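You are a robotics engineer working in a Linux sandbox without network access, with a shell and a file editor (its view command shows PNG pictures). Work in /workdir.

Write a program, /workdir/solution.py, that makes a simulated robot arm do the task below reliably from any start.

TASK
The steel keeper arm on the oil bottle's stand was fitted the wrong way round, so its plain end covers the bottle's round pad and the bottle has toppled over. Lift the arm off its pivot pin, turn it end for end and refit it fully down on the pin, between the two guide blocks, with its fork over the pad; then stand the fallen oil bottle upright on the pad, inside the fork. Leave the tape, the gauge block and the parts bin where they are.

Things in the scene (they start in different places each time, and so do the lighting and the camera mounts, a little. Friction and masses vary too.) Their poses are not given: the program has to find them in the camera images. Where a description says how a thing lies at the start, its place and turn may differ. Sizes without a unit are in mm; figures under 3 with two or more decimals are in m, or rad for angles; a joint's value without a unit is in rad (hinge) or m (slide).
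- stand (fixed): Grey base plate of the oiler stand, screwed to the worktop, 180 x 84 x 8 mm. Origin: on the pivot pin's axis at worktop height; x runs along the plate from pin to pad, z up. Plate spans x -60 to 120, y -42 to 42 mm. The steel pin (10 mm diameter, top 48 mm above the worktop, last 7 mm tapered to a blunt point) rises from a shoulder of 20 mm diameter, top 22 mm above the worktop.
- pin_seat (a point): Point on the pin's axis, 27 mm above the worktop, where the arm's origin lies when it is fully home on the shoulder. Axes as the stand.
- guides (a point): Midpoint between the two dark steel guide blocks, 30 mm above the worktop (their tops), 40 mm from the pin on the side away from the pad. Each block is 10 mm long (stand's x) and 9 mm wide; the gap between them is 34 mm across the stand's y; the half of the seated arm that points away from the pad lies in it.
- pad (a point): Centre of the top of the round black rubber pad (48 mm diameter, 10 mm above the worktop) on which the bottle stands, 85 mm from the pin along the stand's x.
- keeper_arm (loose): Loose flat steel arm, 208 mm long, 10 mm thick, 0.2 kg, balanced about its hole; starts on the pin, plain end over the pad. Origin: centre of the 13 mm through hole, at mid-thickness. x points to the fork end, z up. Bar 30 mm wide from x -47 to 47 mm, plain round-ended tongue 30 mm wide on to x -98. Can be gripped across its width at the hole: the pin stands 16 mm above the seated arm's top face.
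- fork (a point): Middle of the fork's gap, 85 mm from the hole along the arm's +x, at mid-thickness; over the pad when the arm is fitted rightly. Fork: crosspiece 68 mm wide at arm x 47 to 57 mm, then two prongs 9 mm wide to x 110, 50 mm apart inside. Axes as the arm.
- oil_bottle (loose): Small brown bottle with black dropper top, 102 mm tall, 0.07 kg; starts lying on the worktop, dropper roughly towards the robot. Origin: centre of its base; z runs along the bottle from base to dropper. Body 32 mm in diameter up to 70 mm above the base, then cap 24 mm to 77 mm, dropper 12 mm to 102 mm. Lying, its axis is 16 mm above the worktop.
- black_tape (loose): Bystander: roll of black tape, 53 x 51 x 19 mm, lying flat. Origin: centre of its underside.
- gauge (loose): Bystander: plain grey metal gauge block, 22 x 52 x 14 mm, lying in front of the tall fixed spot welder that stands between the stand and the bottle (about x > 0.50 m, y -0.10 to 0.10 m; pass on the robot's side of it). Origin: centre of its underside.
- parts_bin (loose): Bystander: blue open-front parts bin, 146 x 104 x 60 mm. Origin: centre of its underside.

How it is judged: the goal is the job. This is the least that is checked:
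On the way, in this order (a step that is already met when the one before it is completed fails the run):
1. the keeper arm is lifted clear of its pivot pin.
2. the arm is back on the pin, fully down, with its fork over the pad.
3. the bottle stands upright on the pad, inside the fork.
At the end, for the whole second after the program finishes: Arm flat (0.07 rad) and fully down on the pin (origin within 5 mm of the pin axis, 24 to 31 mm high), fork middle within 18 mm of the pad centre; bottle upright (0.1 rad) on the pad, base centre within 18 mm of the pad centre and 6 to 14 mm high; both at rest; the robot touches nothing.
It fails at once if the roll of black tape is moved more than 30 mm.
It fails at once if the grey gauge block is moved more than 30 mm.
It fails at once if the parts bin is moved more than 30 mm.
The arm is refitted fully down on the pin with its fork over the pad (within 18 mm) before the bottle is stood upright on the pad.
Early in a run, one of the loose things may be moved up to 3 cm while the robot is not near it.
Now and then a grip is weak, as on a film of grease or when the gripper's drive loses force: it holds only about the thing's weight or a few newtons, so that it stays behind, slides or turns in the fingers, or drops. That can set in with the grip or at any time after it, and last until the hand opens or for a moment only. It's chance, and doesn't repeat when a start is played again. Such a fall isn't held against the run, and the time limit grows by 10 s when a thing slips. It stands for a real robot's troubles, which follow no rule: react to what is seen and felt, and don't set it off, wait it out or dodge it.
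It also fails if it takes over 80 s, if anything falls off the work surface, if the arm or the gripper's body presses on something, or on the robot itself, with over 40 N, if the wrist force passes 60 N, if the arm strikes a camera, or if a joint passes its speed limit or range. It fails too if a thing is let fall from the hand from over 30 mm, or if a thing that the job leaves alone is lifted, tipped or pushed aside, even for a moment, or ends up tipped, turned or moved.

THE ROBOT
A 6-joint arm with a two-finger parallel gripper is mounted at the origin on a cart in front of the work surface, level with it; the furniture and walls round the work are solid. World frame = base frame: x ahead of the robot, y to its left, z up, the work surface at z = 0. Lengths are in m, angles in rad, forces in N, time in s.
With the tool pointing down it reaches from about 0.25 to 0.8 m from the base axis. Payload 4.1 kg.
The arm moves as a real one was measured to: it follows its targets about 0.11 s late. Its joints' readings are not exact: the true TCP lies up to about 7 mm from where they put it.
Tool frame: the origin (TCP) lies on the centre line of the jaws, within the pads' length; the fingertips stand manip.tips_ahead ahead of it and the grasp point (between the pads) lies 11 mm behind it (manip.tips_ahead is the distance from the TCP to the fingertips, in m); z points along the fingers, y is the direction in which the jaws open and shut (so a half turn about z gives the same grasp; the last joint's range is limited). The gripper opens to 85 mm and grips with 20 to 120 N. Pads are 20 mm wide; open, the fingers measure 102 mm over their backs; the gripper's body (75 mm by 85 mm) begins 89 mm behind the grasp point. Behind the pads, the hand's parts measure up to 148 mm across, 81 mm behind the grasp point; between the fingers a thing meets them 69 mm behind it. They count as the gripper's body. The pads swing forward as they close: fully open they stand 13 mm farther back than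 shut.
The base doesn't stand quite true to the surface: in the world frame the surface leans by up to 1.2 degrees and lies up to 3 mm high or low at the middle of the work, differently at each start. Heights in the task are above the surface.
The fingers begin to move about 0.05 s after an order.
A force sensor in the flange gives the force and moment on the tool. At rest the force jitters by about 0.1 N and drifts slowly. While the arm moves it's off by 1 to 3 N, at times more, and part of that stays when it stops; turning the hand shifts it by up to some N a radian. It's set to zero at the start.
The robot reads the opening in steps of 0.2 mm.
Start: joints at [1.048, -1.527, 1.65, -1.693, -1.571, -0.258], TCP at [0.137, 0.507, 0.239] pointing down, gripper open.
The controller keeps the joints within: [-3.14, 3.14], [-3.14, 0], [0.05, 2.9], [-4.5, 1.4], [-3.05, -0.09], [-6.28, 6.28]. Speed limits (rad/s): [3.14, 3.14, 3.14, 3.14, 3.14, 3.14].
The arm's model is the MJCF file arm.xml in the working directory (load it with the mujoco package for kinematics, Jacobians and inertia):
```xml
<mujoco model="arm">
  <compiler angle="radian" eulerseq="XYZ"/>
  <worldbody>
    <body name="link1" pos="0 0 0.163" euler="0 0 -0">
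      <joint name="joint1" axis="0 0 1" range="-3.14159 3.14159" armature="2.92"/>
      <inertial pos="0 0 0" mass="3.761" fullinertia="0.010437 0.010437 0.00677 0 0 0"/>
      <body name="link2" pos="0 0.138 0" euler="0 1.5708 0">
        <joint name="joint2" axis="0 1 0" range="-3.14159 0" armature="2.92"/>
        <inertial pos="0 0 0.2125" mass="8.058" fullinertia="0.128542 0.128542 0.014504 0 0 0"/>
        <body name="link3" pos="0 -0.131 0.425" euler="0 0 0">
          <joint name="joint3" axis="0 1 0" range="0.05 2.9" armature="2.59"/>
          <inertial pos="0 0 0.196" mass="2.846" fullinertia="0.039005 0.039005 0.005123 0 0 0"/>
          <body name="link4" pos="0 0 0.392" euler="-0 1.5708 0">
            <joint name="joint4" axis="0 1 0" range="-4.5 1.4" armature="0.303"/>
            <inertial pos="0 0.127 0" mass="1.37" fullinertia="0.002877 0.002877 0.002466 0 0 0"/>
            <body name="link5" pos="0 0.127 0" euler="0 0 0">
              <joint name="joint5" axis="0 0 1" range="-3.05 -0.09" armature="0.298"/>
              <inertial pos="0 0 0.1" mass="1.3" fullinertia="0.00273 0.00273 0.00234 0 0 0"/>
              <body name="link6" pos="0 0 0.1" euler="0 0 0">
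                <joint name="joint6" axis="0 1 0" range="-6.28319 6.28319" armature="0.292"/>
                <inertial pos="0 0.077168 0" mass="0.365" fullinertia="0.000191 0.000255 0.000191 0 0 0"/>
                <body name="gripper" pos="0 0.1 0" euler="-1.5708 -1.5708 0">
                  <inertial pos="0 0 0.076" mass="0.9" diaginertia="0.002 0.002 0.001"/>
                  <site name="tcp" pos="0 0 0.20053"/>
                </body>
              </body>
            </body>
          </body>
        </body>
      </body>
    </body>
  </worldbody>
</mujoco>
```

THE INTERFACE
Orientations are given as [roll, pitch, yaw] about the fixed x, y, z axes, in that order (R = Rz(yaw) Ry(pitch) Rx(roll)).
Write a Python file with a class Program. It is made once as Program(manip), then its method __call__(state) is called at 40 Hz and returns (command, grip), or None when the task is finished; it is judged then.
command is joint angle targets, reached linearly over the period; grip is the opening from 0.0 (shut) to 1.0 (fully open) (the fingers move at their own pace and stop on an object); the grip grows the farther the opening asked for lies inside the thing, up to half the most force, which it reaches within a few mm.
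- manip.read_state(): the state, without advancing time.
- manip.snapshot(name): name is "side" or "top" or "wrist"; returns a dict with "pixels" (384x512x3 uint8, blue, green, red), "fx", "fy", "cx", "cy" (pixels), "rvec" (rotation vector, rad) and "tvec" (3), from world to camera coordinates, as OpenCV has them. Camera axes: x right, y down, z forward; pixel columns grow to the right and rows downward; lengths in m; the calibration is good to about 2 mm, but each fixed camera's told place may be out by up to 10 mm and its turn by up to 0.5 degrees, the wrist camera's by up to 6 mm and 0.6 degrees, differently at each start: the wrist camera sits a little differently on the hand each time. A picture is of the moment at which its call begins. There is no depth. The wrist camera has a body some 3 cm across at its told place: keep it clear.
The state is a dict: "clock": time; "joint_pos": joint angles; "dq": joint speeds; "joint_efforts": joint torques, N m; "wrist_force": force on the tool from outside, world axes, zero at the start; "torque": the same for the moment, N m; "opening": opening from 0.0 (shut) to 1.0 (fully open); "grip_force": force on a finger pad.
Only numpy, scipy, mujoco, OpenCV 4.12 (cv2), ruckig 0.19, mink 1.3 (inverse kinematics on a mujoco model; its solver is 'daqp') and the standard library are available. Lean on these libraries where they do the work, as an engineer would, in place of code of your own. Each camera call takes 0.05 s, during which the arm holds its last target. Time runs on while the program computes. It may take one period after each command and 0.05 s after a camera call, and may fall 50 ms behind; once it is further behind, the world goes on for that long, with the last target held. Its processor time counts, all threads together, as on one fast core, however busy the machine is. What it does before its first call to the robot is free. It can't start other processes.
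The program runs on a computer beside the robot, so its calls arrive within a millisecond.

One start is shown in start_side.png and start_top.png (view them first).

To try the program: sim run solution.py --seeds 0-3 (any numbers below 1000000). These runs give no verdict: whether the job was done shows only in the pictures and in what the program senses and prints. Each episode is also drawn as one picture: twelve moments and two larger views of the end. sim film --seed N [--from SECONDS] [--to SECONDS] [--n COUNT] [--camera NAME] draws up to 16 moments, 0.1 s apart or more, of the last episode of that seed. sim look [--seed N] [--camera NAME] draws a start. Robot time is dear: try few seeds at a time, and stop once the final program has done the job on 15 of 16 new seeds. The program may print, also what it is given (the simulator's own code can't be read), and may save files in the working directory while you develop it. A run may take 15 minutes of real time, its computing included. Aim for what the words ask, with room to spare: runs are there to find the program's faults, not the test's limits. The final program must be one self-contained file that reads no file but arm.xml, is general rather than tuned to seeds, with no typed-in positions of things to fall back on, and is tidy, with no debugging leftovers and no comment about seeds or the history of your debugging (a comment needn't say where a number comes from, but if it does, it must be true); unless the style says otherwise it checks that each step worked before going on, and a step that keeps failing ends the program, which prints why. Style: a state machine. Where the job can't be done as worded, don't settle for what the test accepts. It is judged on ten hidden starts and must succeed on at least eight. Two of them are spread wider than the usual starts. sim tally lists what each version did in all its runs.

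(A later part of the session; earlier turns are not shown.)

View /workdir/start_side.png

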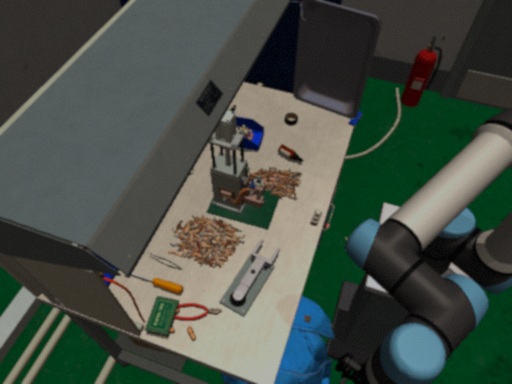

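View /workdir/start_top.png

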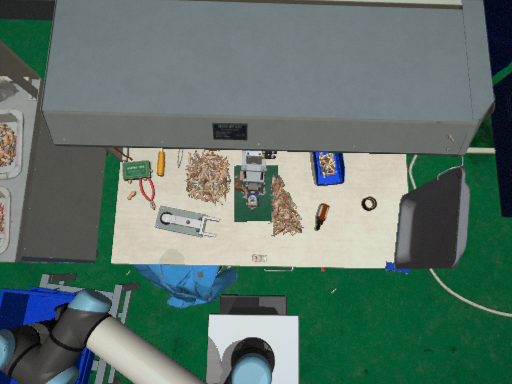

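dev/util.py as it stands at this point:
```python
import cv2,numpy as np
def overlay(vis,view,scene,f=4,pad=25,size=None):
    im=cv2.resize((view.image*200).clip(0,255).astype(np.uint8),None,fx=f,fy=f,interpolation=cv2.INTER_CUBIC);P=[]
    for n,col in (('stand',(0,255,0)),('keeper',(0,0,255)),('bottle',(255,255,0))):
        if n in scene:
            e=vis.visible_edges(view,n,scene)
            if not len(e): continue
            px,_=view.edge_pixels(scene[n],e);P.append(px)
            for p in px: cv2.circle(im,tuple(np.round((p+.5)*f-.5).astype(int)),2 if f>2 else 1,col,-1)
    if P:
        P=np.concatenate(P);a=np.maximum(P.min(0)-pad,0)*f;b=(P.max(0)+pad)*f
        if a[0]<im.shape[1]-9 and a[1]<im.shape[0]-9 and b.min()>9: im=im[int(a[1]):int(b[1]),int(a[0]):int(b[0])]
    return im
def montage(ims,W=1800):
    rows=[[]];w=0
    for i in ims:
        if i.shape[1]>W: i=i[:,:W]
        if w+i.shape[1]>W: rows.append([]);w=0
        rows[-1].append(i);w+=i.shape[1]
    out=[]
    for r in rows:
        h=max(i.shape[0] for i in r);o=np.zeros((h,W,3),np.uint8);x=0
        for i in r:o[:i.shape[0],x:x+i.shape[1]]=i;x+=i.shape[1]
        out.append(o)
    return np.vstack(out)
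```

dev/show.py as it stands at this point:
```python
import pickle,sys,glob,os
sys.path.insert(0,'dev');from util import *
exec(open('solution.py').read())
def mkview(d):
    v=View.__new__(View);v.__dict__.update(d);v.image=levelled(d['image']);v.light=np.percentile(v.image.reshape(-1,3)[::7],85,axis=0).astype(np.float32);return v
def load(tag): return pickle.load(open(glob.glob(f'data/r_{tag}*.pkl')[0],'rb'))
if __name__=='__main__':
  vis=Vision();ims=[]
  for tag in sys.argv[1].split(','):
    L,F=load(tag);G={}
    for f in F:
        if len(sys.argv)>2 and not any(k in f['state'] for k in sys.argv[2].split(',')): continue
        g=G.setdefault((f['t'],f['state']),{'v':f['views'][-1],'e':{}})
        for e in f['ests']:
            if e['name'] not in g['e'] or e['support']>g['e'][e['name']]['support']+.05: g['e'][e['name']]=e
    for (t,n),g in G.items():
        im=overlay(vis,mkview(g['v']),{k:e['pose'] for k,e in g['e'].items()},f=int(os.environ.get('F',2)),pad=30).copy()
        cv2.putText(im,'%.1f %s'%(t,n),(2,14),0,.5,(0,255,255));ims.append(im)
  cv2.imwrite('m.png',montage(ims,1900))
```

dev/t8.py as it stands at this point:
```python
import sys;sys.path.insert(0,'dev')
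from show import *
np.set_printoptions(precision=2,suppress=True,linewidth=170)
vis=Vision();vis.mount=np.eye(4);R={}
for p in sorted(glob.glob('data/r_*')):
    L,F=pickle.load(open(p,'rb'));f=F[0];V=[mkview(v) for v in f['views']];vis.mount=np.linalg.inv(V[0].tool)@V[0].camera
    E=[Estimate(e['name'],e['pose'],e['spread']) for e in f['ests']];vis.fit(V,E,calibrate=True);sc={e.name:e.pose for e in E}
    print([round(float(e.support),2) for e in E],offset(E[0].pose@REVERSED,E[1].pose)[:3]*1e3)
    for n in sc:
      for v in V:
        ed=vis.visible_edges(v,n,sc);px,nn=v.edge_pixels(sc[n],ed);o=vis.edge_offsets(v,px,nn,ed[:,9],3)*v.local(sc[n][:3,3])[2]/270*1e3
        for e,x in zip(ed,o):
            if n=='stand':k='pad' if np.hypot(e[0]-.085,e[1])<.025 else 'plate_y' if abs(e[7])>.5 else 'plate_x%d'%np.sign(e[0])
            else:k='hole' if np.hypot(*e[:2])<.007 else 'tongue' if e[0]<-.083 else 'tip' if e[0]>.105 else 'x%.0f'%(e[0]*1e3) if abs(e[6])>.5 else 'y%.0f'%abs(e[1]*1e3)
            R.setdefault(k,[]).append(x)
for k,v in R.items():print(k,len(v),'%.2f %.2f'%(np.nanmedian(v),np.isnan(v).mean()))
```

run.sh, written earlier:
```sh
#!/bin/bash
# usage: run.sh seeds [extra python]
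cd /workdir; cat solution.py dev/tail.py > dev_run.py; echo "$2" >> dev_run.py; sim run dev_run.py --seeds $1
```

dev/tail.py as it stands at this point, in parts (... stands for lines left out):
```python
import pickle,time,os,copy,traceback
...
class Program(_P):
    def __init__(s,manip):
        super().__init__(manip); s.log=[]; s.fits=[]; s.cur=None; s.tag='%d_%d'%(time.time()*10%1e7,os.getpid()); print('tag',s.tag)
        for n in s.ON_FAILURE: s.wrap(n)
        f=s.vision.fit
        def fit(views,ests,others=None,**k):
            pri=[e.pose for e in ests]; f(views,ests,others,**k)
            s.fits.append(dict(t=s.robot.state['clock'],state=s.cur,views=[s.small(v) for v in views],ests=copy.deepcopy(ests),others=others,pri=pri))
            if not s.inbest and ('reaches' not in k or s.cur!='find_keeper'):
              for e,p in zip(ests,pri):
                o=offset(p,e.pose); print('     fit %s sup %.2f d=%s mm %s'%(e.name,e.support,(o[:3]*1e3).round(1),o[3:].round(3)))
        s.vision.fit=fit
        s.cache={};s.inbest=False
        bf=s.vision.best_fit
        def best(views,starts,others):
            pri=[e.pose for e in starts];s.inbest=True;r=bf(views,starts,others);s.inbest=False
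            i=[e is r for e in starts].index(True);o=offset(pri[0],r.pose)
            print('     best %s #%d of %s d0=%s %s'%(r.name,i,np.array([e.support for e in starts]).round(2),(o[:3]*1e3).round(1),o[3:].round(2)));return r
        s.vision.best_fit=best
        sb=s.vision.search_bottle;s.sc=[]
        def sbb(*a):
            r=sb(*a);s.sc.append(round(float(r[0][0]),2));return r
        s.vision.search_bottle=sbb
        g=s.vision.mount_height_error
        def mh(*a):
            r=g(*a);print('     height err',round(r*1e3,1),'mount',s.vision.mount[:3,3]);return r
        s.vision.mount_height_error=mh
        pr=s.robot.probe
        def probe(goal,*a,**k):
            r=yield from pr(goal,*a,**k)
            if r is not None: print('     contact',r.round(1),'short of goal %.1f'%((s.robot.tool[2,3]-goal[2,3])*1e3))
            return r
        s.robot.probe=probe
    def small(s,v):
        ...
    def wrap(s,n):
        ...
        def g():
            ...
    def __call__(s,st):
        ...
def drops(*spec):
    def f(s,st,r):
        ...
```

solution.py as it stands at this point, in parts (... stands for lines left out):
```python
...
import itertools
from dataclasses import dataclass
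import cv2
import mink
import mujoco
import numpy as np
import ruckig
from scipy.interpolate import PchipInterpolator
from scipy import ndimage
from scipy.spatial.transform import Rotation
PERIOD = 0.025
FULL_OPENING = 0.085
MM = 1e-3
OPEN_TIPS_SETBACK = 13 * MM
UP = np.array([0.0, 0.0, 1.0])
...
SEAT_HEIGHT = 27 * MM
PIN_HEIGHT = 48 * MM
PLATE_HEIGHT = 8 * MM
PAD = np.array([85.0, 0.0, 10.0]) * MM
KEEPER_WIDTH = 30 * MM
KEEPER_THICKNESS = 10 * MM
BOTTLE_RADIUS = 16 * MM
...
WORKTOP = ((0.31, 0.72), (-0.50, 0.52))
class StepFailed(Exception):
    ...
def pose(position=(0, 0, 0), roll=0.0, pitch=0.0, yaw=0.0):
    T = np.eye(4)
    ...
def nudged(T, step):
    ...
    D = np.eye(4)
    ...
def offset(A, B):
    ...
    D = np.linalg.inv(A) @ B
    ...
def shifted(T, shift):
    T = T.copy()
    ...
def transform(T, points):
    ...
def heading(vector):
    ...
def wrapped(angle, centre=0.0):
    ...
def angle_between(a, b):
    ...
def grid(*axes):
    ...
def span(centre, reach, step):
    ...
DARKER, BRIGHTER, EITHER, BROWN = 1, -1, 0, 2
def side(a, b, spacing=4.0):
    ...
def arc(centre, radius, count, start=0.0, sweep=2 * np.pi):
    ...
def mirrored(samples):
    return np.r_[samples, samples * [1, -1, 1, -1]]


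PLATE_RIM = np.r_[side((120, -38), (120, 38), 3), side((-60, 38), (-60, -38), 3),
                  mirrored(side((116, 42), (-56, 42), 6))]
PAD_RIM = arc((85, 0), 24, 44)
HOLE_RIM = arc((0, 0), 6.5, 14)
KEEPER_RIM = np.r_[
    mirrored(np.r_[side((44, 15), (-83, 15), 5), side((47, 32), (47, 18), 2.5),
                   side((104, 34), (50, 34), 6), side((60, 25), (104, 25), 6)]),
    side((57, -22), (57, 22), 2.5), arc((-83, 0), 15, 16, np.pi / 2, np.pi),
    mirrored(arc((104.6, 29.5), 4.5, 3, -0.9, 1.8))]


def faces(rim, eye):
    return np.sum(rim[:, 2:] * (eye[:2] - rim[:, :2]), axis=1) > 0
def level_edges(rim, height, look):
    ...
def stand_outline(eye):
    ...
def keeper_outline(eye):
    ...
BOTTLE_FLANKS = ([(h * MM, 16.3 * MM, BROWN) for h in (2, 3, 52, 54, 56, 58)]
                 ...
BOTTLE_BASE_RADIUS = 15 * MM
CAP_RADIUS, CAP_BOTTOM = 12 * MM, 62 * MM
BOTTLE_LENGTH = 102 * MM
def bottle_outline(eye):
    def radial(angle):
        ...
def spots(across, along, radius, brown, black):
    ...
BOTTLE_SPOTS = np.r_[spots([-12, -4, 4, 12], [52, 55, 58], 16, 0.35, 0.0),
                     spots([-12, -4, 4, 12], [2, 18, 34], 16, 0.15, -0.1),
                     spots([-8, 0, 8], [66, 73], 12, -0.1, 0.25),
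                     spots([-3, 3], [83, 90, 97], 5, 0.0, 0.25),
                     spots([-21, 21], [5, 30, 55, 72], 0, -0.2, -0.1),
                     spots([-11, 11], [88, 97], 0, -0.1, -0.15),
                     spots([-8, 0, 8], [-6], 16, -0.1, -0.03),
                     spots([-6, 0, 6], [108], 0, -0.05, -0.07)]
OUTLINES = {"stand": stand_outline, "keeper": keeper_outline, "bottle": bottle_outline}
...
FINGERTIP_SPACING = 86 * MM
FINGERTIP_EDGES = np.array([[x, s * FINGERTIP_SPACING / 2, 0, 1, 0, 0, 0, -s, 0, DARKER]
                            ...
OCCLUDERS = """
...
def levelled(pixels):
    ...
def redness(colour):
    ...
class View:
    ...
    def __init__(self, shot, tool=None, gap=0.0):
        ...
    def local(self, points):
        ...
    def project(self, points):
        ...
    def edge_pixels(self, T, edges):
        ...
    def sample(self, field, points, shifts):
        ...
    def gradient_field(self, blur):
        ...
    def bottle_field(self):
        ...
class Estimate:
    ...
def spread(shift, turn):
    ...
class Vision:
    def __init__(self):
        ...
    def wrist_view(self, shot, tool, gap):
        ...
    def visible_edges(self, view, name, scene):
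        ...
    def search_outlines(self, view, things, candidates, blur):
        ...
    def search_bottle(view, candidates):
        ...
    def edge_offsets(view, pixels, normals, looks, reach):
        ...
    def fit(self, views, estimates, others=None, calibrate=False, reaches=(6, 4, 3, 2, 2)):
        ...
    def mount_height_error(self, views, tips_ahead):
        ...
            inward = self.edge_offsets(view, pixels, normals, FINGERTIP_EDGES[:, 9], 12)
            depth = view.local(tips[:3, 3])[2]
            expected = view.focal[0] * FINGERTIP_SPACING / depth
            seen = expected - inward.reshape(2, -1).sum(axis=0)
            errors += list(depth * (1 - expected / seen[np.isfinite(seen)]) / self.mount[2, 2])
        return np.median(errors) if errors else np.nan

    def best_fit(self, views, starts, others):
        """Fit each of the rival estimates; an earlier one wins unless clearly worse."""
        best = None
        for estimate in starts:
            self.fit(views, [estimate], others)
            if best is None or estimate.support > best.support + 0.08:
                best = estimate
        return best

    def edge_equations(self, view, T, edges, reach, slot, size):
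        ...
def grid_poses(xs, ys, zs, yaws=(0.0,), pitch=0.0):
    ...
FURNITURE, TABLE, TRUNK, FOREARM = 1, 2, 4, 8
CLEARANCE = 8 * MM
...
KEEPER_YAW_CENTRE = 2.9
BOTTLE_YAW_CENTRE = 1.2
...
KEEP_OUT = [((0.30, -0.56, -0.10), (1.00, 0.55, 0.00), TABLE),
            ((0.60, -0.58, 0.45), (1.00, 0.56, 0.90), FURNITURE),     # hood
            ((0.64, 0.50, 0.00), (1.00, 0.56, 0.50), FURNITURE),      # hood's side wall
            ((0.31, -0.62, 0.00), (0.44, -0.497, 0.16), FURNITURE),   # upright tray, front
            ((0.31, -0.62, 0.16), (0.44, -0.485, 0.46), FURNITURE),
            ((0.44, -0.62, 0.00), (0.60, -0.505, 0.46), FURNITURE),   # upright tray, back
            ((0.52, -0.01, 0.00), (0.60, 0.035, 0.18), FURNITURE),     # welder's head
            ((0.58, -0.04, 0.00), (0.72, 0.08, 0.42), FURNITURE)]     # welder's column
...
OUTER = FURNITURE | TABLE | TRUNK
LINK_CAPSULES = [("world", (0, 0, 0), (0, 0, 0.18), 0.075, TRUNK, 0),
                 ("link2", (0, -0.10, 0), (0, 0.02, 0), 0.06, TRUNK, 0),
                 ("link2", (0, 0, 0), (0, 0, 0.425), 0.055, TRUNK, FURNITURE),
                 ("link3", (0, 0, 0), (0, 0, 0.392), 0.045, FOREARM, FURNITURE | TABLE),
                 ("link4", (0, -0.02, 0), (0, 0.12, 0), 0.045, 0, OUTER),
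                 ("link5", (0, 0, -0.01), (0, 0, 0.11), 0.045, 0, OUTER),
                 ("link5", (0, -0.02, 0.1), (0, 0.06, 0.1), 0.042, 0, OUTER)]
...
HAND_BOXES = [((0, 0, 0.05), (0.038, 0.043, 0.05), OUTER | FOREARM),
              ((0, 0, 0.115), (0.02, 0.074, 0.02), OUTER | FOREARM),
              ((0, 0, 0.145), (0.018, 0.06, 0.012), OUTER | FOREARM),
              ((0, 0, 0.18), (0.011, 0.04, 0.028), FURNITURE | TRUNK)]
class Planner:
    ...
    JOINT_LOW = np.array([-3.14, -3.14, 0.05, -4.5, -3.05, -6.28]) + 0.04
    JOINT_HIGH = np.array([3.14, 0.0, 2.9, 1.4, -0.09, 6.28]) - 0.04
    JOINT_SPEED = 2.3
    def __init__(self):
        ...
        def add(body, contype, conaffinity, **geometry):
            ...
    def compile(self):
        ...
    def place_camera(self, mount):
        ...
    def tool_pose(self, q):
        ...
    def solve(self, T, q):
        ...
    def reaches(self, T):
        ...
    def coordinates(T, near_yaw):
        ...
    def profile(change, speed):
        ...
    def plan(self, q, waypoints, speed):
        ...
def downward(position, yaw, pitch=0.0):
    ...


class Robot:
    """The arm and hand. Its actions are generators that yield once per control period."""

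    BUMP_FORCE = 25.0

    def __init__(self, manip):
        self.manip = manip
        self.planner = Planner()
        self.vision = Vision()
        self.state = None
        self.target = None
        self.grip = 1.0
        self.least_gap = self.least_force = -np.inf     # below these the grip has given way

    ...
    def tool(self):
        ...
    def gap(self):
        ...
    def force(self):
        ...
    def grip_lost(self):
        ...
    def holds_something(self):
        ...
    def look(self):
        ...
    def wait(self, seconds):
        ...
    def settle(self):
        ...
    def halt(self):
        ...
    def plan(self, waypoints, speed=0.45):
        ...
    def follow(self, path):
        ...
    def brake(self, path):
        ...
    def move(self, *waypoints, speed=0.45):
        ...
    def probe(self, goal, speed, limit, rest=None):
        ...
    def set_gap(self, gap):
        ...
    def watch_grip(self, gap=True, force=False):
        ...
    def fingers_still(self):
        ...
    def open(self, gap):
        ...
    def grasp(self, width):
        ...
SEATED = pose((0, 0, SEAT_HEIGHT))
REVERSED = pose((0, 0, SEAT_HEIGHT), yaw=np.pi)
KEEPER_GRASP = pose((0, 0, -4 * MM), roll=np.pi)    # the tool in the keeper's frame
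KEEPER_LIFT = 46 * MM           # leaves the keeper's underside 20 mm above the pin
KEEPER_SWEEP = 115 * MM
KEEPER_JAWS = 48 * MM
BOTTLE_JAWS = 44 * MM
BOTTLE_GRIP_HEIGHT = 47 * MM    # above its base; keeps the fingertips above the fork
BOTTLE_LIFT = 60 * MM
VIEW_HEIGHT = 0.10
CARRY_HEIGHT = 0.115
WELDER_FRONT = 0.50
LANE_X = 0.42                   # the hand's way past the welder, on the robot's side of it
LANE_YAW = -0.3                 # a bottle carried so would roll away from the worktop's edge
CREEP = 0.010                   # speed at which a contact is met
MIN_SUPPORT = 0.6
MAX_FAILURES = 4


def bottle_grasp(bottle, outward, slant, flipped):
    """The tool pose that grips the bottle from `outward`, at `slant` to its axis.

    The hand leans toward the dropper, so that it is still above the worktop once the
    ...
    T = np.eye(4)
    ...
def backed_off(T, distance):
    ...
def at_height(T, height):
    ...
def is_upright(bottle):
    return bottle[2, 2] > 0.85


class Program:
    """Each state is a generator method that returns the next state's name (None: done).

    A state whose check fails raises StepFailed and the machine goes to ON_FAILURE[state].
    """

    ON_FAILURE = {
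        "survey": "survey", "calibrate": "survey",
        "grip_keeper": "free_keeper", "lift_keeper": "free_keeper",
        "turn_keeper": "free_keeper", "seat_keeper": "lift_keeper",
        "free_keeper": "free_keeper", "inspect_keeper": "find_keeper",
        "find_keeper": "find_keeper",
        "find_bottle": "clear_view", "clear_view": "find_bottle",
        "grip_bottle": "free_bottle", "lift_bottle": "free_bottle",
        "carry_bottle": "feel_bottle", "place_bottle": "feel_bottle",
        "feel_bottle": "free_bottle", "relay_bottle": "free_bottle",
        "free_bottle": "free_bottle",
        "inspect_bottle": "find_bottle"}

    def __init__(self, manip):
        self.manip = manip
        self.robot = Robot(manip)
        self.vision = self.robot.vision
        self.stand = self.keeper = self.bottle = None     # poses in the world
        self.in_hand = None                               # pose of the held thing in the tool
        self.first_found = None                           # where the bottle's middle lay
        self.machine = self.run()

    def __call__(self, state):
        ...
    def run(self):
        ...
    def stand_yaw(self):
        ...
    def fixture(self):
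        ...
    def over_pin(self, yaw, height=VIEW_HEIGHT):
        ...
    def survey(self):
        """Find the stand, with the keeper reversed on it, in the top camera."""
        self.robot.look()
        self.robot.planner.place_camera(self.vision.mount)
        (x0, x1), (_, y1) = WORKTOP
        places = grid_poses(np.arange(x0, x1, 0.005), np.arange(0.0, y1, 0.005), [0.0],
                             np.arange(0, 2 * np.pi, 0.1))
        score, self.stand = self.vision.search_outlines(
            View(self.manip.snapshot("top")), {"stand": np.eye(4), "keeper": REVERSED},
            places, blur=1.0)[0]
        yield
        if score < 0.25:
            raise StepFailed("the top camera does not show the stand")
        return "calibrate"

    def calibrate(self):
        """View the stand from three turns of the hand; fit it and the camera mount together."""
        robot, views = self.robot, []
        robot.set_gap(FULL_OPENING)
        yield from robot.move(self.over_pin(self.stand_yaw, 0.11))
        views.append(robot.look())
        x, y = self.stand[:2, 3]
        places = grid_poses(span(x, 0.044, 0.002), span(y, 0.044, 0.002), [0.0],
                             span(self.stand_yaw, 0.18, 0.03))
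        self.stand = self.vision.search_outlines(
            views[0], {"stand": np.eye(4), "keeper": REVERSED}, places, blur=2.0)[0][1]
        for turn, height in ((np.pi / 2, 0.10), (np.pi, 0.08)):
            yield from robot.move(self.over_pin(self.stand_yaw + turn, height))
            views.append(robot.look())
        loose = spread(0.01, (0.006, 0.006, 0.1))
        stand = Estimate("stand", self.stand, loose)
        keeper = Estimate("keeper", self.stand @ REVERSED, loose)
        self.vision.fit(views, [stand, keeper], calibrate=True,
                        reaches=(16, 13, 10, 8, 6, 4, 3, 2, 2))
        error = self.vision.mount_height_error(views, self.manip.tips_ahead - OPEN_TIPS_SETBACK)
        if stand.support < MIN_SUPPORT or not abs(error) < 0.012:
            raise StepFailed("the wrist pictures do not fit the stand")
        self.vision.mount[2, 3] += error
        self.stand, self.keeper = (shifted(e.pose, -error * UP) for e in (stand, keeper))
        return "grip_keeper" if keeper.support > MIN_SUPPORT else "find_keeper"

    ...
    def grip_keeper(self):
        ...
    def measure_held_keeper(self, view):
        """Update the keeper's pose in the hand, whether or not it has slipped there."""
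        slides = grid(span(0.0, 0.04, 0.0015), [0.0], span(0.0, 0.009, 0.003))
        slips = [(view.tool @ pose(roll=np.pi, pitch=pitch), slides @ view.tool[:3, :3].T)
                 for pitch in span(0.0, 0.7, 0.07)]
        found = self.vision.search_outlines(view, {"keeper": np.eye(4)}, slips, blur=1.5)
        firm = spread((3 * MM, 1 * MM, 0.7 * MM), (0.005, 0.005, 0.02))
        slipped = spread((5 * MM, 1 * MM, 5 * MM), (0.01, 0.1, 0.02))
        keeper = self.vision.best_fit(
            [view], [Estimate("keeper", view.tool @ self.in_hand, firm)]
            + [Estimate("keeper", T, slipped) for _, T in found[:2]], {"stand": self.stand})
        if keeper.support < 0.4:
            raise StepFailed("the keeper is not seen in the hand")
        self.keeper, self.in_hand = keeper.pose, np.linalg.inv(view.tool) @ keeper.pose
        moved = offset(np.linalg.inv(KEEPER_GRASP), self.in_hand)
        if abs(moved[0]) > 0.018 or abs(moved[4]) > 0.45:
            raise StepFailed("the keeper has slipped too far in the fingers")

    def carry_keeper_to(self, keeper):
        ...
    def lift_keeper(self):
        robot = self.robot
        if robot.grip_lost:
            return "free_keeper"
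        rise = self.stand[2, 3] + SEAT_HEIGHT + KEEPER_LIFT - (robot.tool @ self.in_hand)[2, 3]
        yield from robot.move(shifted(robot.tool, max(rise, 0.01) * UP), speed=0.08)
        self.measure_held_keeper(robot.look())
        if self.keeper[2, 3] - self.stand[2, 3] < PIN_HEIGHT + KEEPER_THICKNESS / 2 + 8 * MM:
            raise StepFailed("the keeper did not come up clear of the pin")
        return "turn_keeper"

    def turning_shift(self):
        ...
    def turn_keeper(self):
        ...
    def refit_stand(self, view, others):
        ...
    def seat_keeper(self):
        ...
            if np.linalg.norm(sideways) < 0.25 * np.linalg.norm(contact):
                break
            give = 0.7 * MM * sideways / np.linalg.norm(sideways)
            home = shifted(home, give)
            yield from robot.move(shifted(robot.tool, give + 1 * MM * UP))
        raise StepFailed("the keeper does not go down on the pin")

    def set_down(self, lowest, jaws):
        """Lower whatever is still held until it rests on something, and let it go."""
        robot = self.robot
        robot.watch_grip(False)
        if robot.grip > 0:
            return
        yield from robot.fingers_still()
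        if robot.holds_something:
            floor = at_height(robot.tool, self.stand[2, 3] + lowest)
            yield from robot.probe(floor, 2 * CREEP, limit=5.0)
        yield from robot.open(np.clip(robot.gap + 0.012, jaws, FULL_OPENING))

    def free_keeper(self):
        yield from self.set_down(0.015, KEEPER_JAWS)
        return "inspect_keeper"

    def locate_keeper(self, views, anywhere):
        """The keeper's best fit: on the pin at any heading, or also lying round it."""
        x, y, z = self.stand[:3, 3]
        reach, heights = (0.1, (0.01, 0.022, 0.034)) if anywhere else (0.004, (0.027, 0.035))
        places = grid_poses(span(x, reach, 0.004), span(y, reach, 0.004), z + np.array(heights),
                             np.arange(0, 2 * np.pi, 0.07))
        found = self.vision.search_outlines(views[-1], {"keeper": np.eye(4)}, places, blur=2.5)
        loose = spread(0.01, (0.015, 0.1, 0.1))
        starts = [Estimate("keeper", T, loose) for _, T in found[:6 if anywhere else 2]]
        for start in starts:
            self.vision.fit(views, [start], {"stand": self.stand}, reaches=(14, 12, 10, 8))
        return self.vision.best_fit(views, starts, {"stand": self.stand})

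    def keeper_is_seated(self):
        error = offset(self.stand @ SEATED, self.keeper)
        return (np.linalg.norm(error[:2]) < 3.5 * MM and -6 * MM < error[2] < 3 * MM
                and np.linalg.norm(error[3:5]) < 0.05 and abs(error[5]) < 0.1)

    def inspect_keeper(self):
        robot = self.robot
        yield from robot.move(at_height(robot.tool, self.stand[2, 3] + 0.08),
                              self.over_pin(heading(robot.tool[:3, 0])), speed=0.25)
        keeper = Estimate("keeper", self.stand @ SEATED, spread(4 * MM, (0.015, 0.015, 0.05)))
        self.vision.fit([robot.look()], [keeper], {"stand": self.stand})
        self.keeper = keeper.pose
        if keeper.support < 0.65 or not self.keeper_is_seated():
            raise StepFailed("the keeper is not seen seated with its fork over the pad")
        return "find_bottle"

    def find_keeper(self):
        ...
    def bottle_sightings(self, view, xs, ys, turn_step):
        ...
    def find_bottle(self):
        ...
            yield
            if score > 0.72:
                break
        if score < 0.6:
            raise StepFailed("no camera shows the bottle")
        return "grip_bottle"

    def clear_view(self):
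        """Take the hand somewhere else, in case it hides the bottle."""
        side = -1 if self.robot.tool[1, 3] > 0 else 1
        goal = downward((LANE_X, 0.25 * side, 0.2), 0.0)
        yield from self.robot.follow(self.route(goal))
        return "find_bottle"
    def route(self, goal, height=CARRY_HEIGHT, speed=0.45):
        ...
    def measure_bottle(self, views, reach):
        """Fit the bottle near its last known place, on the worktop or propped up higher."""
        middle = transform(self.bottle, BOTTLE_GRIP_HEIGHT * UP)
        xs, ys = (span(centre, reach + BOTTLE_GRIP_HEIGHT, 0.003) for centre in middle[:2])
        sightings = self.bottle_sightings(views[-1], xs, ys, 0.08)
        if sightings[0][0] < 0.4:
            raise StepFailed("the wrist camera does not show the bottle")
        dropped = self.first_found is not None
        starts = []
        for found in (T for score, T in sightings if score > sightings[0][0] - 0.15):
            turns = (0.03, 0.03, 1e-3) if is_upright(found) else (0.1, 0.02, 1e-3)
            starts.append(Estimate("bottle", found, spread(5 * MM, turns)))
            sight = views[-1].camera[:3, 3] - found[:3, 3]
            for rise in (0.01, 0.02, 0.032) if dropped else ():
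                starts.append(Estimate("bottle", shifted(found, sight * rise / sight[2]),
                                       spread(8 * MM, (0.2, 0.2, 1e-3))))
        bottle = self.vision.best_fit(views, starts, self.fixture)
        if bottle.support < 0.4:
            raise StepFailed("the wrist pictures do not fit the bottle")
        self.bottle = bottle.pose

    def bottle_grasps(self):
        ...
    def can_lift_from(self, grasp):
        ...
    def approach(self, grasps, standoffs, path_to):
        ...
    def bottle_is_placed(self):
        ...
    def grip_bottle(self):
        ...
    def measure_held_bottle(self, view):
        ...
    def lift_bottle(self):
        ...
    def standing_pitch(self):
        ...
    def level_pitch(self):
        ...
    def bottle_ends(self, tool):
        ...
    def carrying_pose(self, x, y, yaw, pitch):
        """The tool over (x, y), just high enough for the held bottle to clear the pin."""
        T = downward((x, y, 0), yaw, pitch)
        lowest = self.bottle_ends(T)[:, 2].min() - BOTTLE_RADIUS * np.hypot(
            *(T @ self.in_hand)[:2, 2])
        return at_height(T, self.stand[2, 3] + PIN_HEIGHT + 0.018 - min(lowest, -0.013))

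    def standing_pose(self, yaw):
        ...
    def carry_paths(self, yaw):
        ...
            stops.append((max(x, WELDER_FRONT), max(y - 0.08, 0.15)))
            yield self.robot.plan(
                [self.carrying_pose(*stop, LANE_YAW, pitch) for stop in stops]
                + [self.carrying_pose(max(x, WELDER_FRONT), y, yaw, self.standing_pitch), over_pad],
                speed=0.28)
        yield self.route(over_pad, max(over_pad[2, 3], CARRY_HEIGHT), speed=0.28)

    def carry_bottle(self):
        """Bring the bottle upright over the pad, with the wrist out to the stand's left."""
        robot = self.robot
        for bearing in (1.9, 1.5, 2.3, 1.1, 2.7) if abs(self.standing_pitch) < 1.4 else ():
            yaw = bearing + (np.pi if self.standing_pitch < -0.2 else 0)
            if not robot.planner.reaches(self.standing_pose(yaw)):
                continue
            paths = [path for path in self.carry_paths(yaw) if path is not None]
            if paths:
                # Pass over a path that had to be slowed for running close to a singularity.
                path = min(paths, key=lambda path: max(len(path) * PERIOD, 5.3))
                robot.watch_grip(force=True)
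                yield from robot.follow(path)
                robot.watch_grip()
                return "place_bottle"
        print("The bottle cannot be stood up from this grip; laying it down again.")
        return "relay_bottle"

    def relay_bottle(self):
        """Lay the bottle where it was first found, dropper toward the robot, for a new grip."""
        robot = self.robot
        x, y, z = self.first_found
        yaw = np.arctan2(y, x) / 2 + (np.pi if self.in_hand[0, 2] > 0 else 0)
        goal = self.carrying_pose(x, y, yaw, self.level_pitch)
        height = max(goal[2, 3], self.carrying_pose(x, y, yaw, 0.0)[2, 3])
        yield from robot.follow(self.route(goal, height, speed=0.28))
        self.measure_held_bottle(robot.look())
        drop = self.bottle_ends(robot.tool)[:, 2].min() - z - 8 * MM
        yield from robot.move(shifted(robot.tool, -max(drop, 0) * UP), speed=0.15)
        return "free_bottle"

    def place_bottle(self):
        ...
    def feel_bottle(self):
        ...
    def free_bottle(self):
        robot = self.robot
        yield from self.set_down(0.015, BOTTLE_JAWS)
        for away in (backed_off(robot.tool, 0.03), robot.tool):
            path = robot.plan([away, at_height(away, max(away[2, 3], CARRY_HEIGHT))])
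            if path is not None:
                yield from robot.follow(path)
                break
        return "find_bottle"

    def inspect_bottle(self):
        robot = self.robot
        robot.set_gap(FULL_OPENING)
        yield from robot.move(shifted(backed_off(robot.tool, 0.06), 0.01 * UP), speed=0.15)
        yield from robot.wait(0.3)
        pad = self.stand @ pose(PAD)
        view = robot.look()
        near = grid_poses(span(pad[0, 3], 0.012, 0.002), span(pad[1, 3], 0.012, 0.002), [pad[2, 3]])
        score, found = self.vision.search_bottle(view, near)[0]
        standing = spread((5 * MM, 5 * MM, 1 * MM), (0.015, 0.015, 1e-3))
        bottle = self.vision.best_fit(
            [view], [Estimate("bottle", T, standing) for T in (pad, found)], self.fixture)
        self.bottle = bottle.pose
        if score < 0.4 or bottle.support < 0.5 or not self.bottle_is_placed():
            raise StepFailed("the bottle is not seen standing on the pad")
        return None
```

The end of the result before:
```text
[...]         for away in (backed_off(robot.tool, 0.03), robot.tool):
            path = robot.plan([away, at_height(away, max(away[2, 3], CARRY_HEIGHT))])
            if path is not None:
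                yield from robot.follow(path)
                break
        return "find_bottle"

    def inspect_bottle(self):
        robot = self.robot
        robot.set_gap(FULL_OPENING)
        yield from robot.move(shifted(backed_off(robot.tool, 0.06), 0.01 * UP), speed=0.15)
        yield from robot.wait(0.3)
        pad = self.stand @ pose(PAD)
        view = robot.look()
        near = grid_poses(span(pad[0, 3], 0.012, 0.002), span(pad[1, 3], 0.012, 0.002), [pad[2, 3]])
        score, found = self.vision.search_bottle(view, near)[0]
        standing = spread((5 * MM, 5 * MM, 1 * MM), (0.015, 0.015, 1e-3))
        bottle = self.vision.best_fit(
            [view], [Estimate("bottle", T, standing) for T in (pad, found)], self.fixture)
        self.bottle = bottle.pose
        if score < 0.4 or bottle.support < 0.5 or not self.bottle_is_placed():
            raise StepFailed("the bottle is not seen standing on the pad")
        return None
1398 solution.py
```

```bash
cd /workdir; python - <<'E'
import re
s=open('solution.py').read()
def rep(a,b):
    global s
    assert s.count(a)==1,(a,s.count(a)); s=s.replace(a,b)
a=s.index("    def carry_bottle(self)");b=s.index("    def relay_bottle")
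s=s[:a]+'''    def plan_carry(self):
        """Find a way to hold the bottle upright over the pad, wrist out to the left."""
        yield
        for bearing in (1.9, 1.5, 2.3, 1.1, 2.7) if abs(self.standing_pitch) < 1.4 else ():
            yaw = bearing + (np.pi if self.standing_pitch < -0.2 else 0)
            if not self.robot.planner.reaches(self.standing_pose(yaw)):
                continue
            paths = [path for path in self.carry_paths(yaw) if path is not None]
            if paths:
                # Pass over a path that had to be slowed for running close to a singularity.
                self.carry_path = min(paths, key=lambda path: max(len(path) * PERIOD, 5.3))
                return "carry_bottle"
        raise StepFailed("the bottle cannot be stood up from this grip")

    def carry_bottle(self):
        self.robot.watch_grip(force=True)
        yield from self.robot.follow(self.carry_path)
        self.robot.watch_grip()
        return "place_bottle"

'''+s[b:]
s=s.replace('''robot.look())
        return "carry_bottle"''','''robot.look())
        return "plan_carry"''');assert s.count('return "plan_carry"')==2
a=s.index("    ON_FAILURE = {");b=s.index("    def __init__(self, manip):\n        self.manip = manip\n        self.robot")
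T=dict(survey="survey",calibrate="survey",grip_keeper="free_keeper",lift_keeper="free_keeper",turn_keeper="free_keeper",seat_keeper="lift_keeper",inspect_keeper="find_keeper",free_keeper="free_keeper",find_keeper="find_keeper",find_bottle="clear_view",grip_bottle="free_bottle",lift_bottle="free_bottle",plan_carry="relay_bottle",carry_bottle="feel_bottle",place_bottle="feel_bottle",inspect_bottle="find_bottle",clear_view="find_bottle",feel_bottle="free_bottle",relay_bottle="free_bottle",free_bottle="free_bottle")
main="survey calibrate grip_keeper lift_keeper turn_keeper seat_keeper inspect_keeper find_bottle grip_bottle lift_bottle plan_carry carry_bottle place_bottle inspect_bottle".split()
L=lambda ks:''.join(f'        "{k}": "{T[k]}",\n' for k in ks)
s=s[:a]+"    ON_FAILURE = {\n        # The usual sequence.\n"+L(main)+"        # States that only a failure leads to.\n"+L([k for k in T if k not in main])+"    }\n\n"+s[b:]
rep("        self.machine = self.run()","        self.carry_path = None\n        self.machine = self.run()")
rep('''        yield from robot.move(shifted(robot.tool, max(rise, 0.01) * UP), speed=0.08)''','''        # Brisk, so that jaws that slip off the keeper are past the pin before they shut.
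        yield from robot.move(shifted(robot.tool, max(rise, 0.01) * UP), speed=0.16)''')
rep("MIN_SUPPORT = 0.6\n","MIN_SUPPORT = 0.6               # share of an outline that must lie on image edges\nMIN_PARTIAL_SUPPORT = 0.4       # the same for a held thing or a provisional fit\n")
s=s.replace(".support < 0.4:",".support < MIN_PARTIAL_SUPPORT:").replace("keeper.support < 0.65 or","keeper.support < MIN_SUPPORT or")
s=s.replace("\n                             np.arange(0, 2","\n                            np.arange(0, 2").replace("\n                             span(self.stand_yaw","\n                            span(self.stand_yaw")
rep("def set_down(self, lowest, jaws)","def set_down(self, jaws)")
rep("self.stand[2, 3] + lowest)","self.stand[2, 3] + 15 * MM)")
s=s.replace("set_down(0.015, ","set_down(")
rep('''        lowest = self.bottle_ends(T)[:, 2].min() - BOTTLE_RADIUS * np.hypot(
            *(T @ self.in_hand)[:2, 2])
''','''        levelness = np.hypot(*(T @ self.in_hand)[:2, 2])
        lowest = self.bottle_ends(T)[:, 2].min() - BOTTLE_RADIUS * levelness
''')
rep('''    def inspect_bottle(self):
''','''    def inspect_bottle(self):
        """Back away and check that the bottle stands on the pad by itself."""
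''')
rep('''    def inspect_keeper(self):
''','''    def inspect_keeper(self):
        """Rise and check that the keeper lies fully down with its fork over the pad."""
''')
open('solution.py','w').write(s)
E
grep -c '' solution.py; grep -o '^ *def [a-z_]*' solution.py | sort | uniq -d; sim run solution.py --seeds 2000-2003
```

```text
1417
    def __init__
    def plan
seed 2000: ran (34.5 s, 1.4 s of it while the program computed)
  peaks (forces smoothed over 0.04 s; joint_speed as a share of its limit): {'wrist_N': 10.32, 'joint_speed': 0.68}
  printed:
    Done after 33.1 s.
seed 2001: ran (35.03 s, 1.48 s of it while the program computed)
  peaks (forces smoothed over 0.04 s; joint_speed as a share of its limit): {'wrist_N': 8.06, 'joint_speed': 0.64}
  printed:
    Done after 33.7 s.
seed 2002: ran (34.84 s, 1.52 s of it while the program computed)
  peaks (forces smoothed over 0.04 s; joint_speed as a share of its limit): {'wrist_N': 10.28, 'joint_speed': 0.7}
  printed:
    Done after 33.5 s.
seed 2003: ran (39.31 s, 1.51 s of it while the program computed)
  peaks (forces smoothed over 0.04 s; joint_speed as a share of its limit): {'wrist_N': 8.67, 'joint_speed': 0.7}
  printed:
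    13.4 s: seat_keeper failed: the keeper does not go down on the pin
    Done after 38.0 s.
seed 2000 drawn, picture: /workdir/pics/film_23_2000.png
seed 2001 drawn, picture: /workdir/pics/film_23_2001.png
seed 2002 drawn, picture: /workdir/pics/film_23_2002.png
seed 2003 drawn, picture: /workdir/pics/film_23_2003.png
4 run
```

```bash
cd /workdir; sim film --seed 2003 --from 10.8 --to 17.5 --n 16 --camera wrist; cat > dev/ends.py <<'E'
import sys,glob,cv2,numpy as np
sys.path.insert(0,'dev');from util import montage
ims=[]
for s in range(int(sys.argv[1]),int(sys.argv[2])+1):
    f=sorted(glob.glob(f'pics/film_*_{s}.png'))[-1];i=cv2.imread(f)
    o=np.hstack([i[760:1040,190:430],cv2.resize(i[830:1000,720:1120],None,fx=280/170,fy=280/170)]).copy();cv2.putText(o,str(s),(4,20),0,.7,(0,255,255),2);ims.append(o)
cv2.imwrite('m.png',montage(ims,1800))
E
python dev/ends.py 2000 2003
```

View /workdir/m.png

View /workdir/pics/part_5_2003.png

```text
picture: /workdir/pics/part_5_2003.png
```

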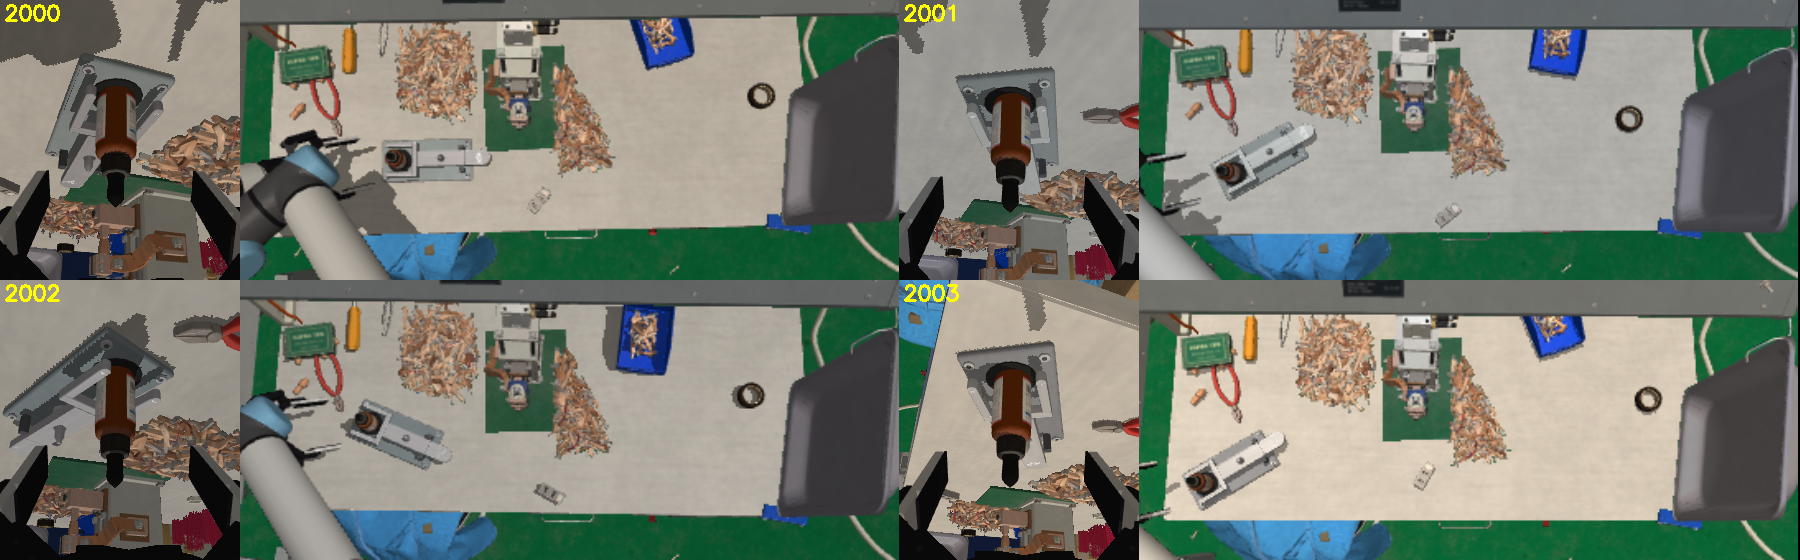

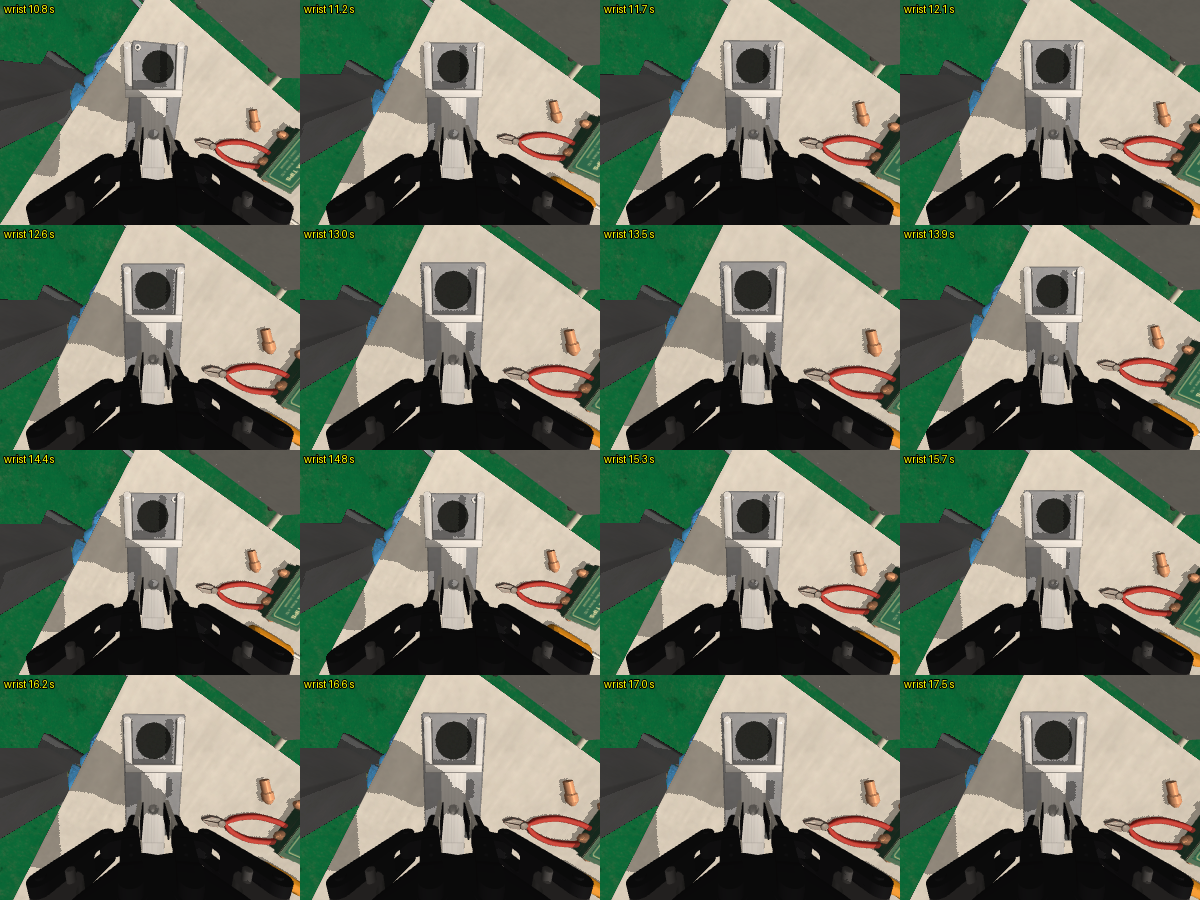

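```bash
cd /workdir; dev/run.sh 2003 "
_P.find_bottle=lambda s:(yield)" | head -30
```

```text
seed 2003: ran (16.48 s, 0.48 s of it while the program computed)
  peaks (forces smoothed over 0.04 s; joint_speed as a share of its limit): {'wrist_N': 8.65, 'joint_speed': 0.64}
  printed:
    tag 2273355_2849
    0.0 survey gap 84.9 gf 0
    0.6 calibrate gap 84.9 gf 0
         fit stand sup 0.95 d=[ 1.3 -4.  -7.3] mm [-0.     0.004 -0.004]
         fit keeper sup 0.91 d=[-1.6  3.8 -6.4] mm [ 0.001 -0.006 -0.017]
         height err -3.7 mount [ 0.0754 -0.0057 -0.1817]
    5.4 grip_keeper gap 84.9 gf 0 [ 0.441  0.364 -0.004 -0.501  0.865 -0.004 -0.002  0.003  1.   ]
    7.7 lift_keeper gap 25.8 gf 61
         best keeper #2 of [0.69 0.65 0.78] d0=[0.6 0.4 0.5] [ 0.   -0.04 -0.  ]
    8.4 turn_keeper gap 25.8 gf 61
    10.8 seat_keeper gap 25.8 gf 61
         best keeper #0 of [0.69 0.56 0.64] d0=[-0.1 -0.1 -0.2] [-0.  0.  0.]
         fit stand sup 1.00 d=[ 0.4 -0.  -0.2] mm [-0.     0.001  0.   ]
         contact [-1.9 -0.1  6.7] short of goal 5.7
    14.0 inspect_keeper gap 48.1 gf 0
         fit keeper sup 0.94 d=[-0.5  0.1  0.8] mm [0.001 0.005 0.005]
    15.1 find_bottle gap 48.1 gf 0
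    Done after 15.2 s.
    bottle scores []
seed 2003 drawn, picture: /workdir/pics/film_24_2003.png
1 run
```

```bash
cd /workdir; cat > dev/t11.py <<'E'
import sys;sys.path.insert(0,'dev')
from show import *
import show
np.set_printoptions(precision=2,suppress=True,linewidth=170)
vis=Vision();vis.mount=np.eye(4);R={};bad=[]
for p in sorted(glob.glob('data/r_*'))[3:]:
    L,F=pickle.load(open(p,'rb'));G={}
    for f in F:
        if f['state'] in('lift_keeper','seat_keeper') and f['ests'][0]['name']=='keeper': G.setdefault(f['t'],[]).append(f)
    for t,g in G.items():
        e0=g[0]['ests'][0]
        for f in g[1:]:
            e=f['ests'][0];o=offset(e0['pose'],e['pose'])
            if e['support']>e0['support']+.03 or (abs(o[2])>.004 and e['support']>e0['support']-.1): print(p[7:19],round(t,1),'%.2f %.2f'%(e0['support'],e['support']),o[:3]*1e3,o[3:])
        v=mkview(g[0]['views'][0]);T=e0['pose'];ed=vis.visible_edges(v,'keeper',{'keeper':T});px,nn=v.edge_pixels(T,ed);o=vis.edge_offsets(v,px,nn,ed[:,9],3)*.65
        for e,x in zip(ed,o):
            k='hole' if np.hypot(*e[:2])<.007 else 'tongue' if e[0]<-.083 else 'tip' if e[0]>.105 else 'x%.0f'%(e[0]*1e3) if abs(e[6])>.5 else 'y%.0f'%abs(e[1]*1e3)
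            R.setdefault(k,[]).append(x)
for k,v in R.items():print(k,len(v),np.nanpercentile(v,[15,50,85]),'%.2f'%np.isnan(v).mean())
E
python dev/t11.py
```

```text
2250692_1516 9.1 0.83 0.80 [ 0.86 -0.33 -5.01] [-0.   -0.11  0.01]
2250692_1516 9.1 0.83 0.83 [ 0.61 -0.47 -5.2 ] [-0.   -0.09  0.01]
2250692_1517 9.1 0.86 0.92 [-0.04 -0.04 -0.76] [ 0. -0.  0.]
2250694_1519 9.1 0.74 0.81 [-0.37 -0.3  -2.42] [ 0.    0.02 -0.01]
2250694_1519 9.1 0.74 0.70 [-0.71 -0.56 -5.5 ] [0.   0.02 0.  ]
2250694_1519 11.5 0.67 0.61 [  0.87  -0.92 -14.08] [ 0.   -0.14  0.01]
2256237_2157 9.2 0.70 0.73 [ 0.15 -0.04 -1.33] [ 0.   -0.03  0.  ]
2256237_2157 9.2 0.70 0.81 [ 0.3  -0.03 -1.06] [ 0.   -0.04  0.  ]
2262101_2303 11.3 0.69 0.73 [ 0.68 -0.81 -6.48] [ 0.   -0.09  0.01]
2263143_2332 17.8 0.81 0.93 [0.68 0.05 0.63] [-0.   -0.06  0.01]
2263143_2332 17.8 0.81 0.94 [0.69 0.1  1.27] [-0.   -0.05  0.01]
2264156_2353 8.7 0.71 0.79 [ 0.36 -0.   -0.33] [ 0.   -0.04  0.01]
2264156_2353 8.7 0.71 0.66 [ 1.32 -1.02 -8.61] [-0.   -0.15  0.02]
2264156_2353 17.9 0.60 0.58 [  1.03  -0.68 -11.17] [-0.   -0.13  0.01]
2264156_2353 17.9 0.60 0.56 [-0.61 -0.12 -6.33] [-0.   -0.01  0.01]
2264156_2353 18.6 0.64 0.56 [  0.73  -1.32 -11.56] [-0.   -0.12  0.02]
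2267576_2518 9.1 0.68 0.58 [-0.01 -0.81 -6.25] [ 0.   -0.05  0.  ]
2267576_2518 11.5 0.68 0.61 [ 0.22 -1.07 -6.97] [ 0.   -0.07  0.01]
2267576_2518 11.5 0.68 0.63 [-0.39  0.26 -6.29] [ 0.   -0.02  0.  ]
2269756_2620 22.8 0.84 0.87 [-0.08 -0.02 -1.76] [-0.   -0.01 -0.  ]
2273355_2849 8.4 0.69 0.65 [  1.58   0.75 -12.  ] [ 0.   -0.18 -0.  ]
2273355_2849 8.4 0.69 0.78 [0.44 0.05 0.45] [ 0.   -0.04  0.01]
y15 689 [-0.12  0.06  0.41] 0.02
x47 420 [-1.47 -1.08 -0.19] 0.00
y34 630 [-1.31 -0.28  0.21] 0.00
y25 490 [-0.91 -0.19  0.01] 0.00
x57 630 [-0.17 -0.05  0.06] 0.00
tip 210 [-0.69  0.04  0.74] 0.11
hole 490 [-0.34  0.2   0.93] 0.04
```

```bash
cd /workdir; python - <<'E'
s=open('solution.py').read()
def rep(a,b):
    global s
    assert s.count(a)==1,(a,s.count(a)); s=s.replace(a,b)
rep('''KEEPER_RIM = np.r_[
    mirrored(np.r_[side((44, 15), (-83, 15), 5), side((47, 32), (47, 18), 2.5),
                   side((104, 34), (50, 34), 6), side((60, 25), (104, 25), 6)]),''','''# The fork's edges are bevelled, so they appear up to 1 mm inside its stated size.
KEEPER_RIM = np.r_[
    mirrored(np.r_[side((44, 15), (-83, 15), 5), side((47.9, 32), (47.9, 18), 2.5),
                   side((104, 33.5), (50, 33.5), 6), side((60, 25.3), (104, 25.3), 6)]),''')
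rep("def best_fit(self, views, starts, others):","def best_fit(self, views, starts, others, margin=0.08):")
rep("best.support + 0.08","best.support + margin")
rep('''for _, T in found[:2]], {"stand": self.stand})''','''for _, T in found[:2]],
            {"stand": self.stand}, margin=0.13)''')
open('solution.py','w').write(s)
s=open('dev/tail.py').read().replace("def best(views,starts,others)","def best(views,starts,others,**k)").replace("bf(views,starts,others)","bf(views,starts,others,**k)");open('dev/tail.py','w').write(s)
E
cat > dev/t12.py <<'E'
import sys;sys.path.insert(0,'dev')
from show import *
np.set_printoptions(precision=1,suppress=True,linewidth=170)
class M: tips_ahead=.008
P=Program(M());P.vision.mount=np.eye(4);S=[];gain=[];err=[]
bf=P.vision.best_fit
def best(v,st,o,**k):
    r=bf(v,st,o,**k);P.last=[e.support for e in st];return r
P.vision.best_fit=best
for p in sorted(glob.glob('data/r_*'))[3:]:
    L,F=pickle.load(open(p,'rb'));seen=set()
    for f in F:
        if f['state'] in('lift_keeper','seat_keeper') and f['t'] not in seen:
            seen.add(f['t']);v=mkview(f['views'][0]);P.stand=f['others']['stand'];P.in_hand=np.linalg.inv(v.tool)@f['pri'][0]
            P.measure_held_keeper(v);S.append(P.last[0]);gain.append(max(P.last[1:])-P.last[0]);true=P.in_hand
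            P.in_hand=true@pose((0,0,.008));P.measure_held_keeper(v);err.append(offset(true,P.in_hand)[[0,2]]*1e3)
print(np.percentile(S,[0,10,50])*100,np.sort(gain)[-6:]*100,len(S));print('unseen 8mm slip -> x,z err');print(np.array(err).T)
E
python dev/t12.py; python dev/t8.py | head -22
```

```text
[68.  79.1 89.1] [ 4.6  6.8  6.9 10.3 10.8 16.9] 35
unseen 8mm slip -> x,z err
[[  0.6  -0.1  -0.    0.4  -0.   -0.1  -0.2  -0.1  -0.    0.7   0.    0.3  -0.5   0.5   0.2   0.7   0.    0.    0.   -0.1   0.   -0.1  -0.1   0.1  -0.    0.   -0.1
    0.3   0.   -0.1   0.2   0.2   0.2  -0.1   0.2]
 [  7.8  -1.7  -1.2   7.5   0.6  -1.   -1.3  -0.8  -1.    7.6   0.   -1.3  -0.9   7.7  -1.    7.6   0.1  -2.1   0.   -1.4  -1.  -13.  -10.7  -1.   -3.7  -2.   -1.2
   -1.4  -2.1  -0.9  -0.7  -1.2  -1.2  -0.6 -11.6]]
[0.96, 0.97] [0.1  0.15 1.38]
[0.97, 0.93] [-0.28 -0.26 -0.16]
[0.98, 0.91] [-0.09 -0.94  1.47]
[0.94, 0.9] [-0.45  0.27  0.44]
[0.97, 0.92] [-0.08 -0.16  0.7 ]
[0.98, 0.96] [-0.4   0.18  0.36]
[0.97, 0.94] [ 0.13 -0.37  0.33]
[0.96, 0.93] [-0.27 -0.32  1.41]
[0.88, 0.92] [-0.36 -0.22  0.61]
[0.95, 0.89] [-0.16  0.13  0.43]
[0.96, 0.92] [-0.29 -0.26  1.46]
[0.97, 0.97] [-0.33 -0.12  0.39]
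[0.97, 0.96] [-0.29  0.06  0.63]
[0.97, 0.96] [-0.28  0.06  0.62]
[0.97, 0.96] [-0.33 -0.09  0.46]
[0.95, 0.91] [-0.09  0.16  0.84]
[0.95, 0.96] [-0.52 -0.15  0.38]
[0.95, 0.96] [-0.35 -0.35  0.52]
plate_x1 987 0.03 0.02
plate_x-1 394 0.08 0.03
plate_y 2950 0.02 0.00
pad 1483 -0.26 0.03
```

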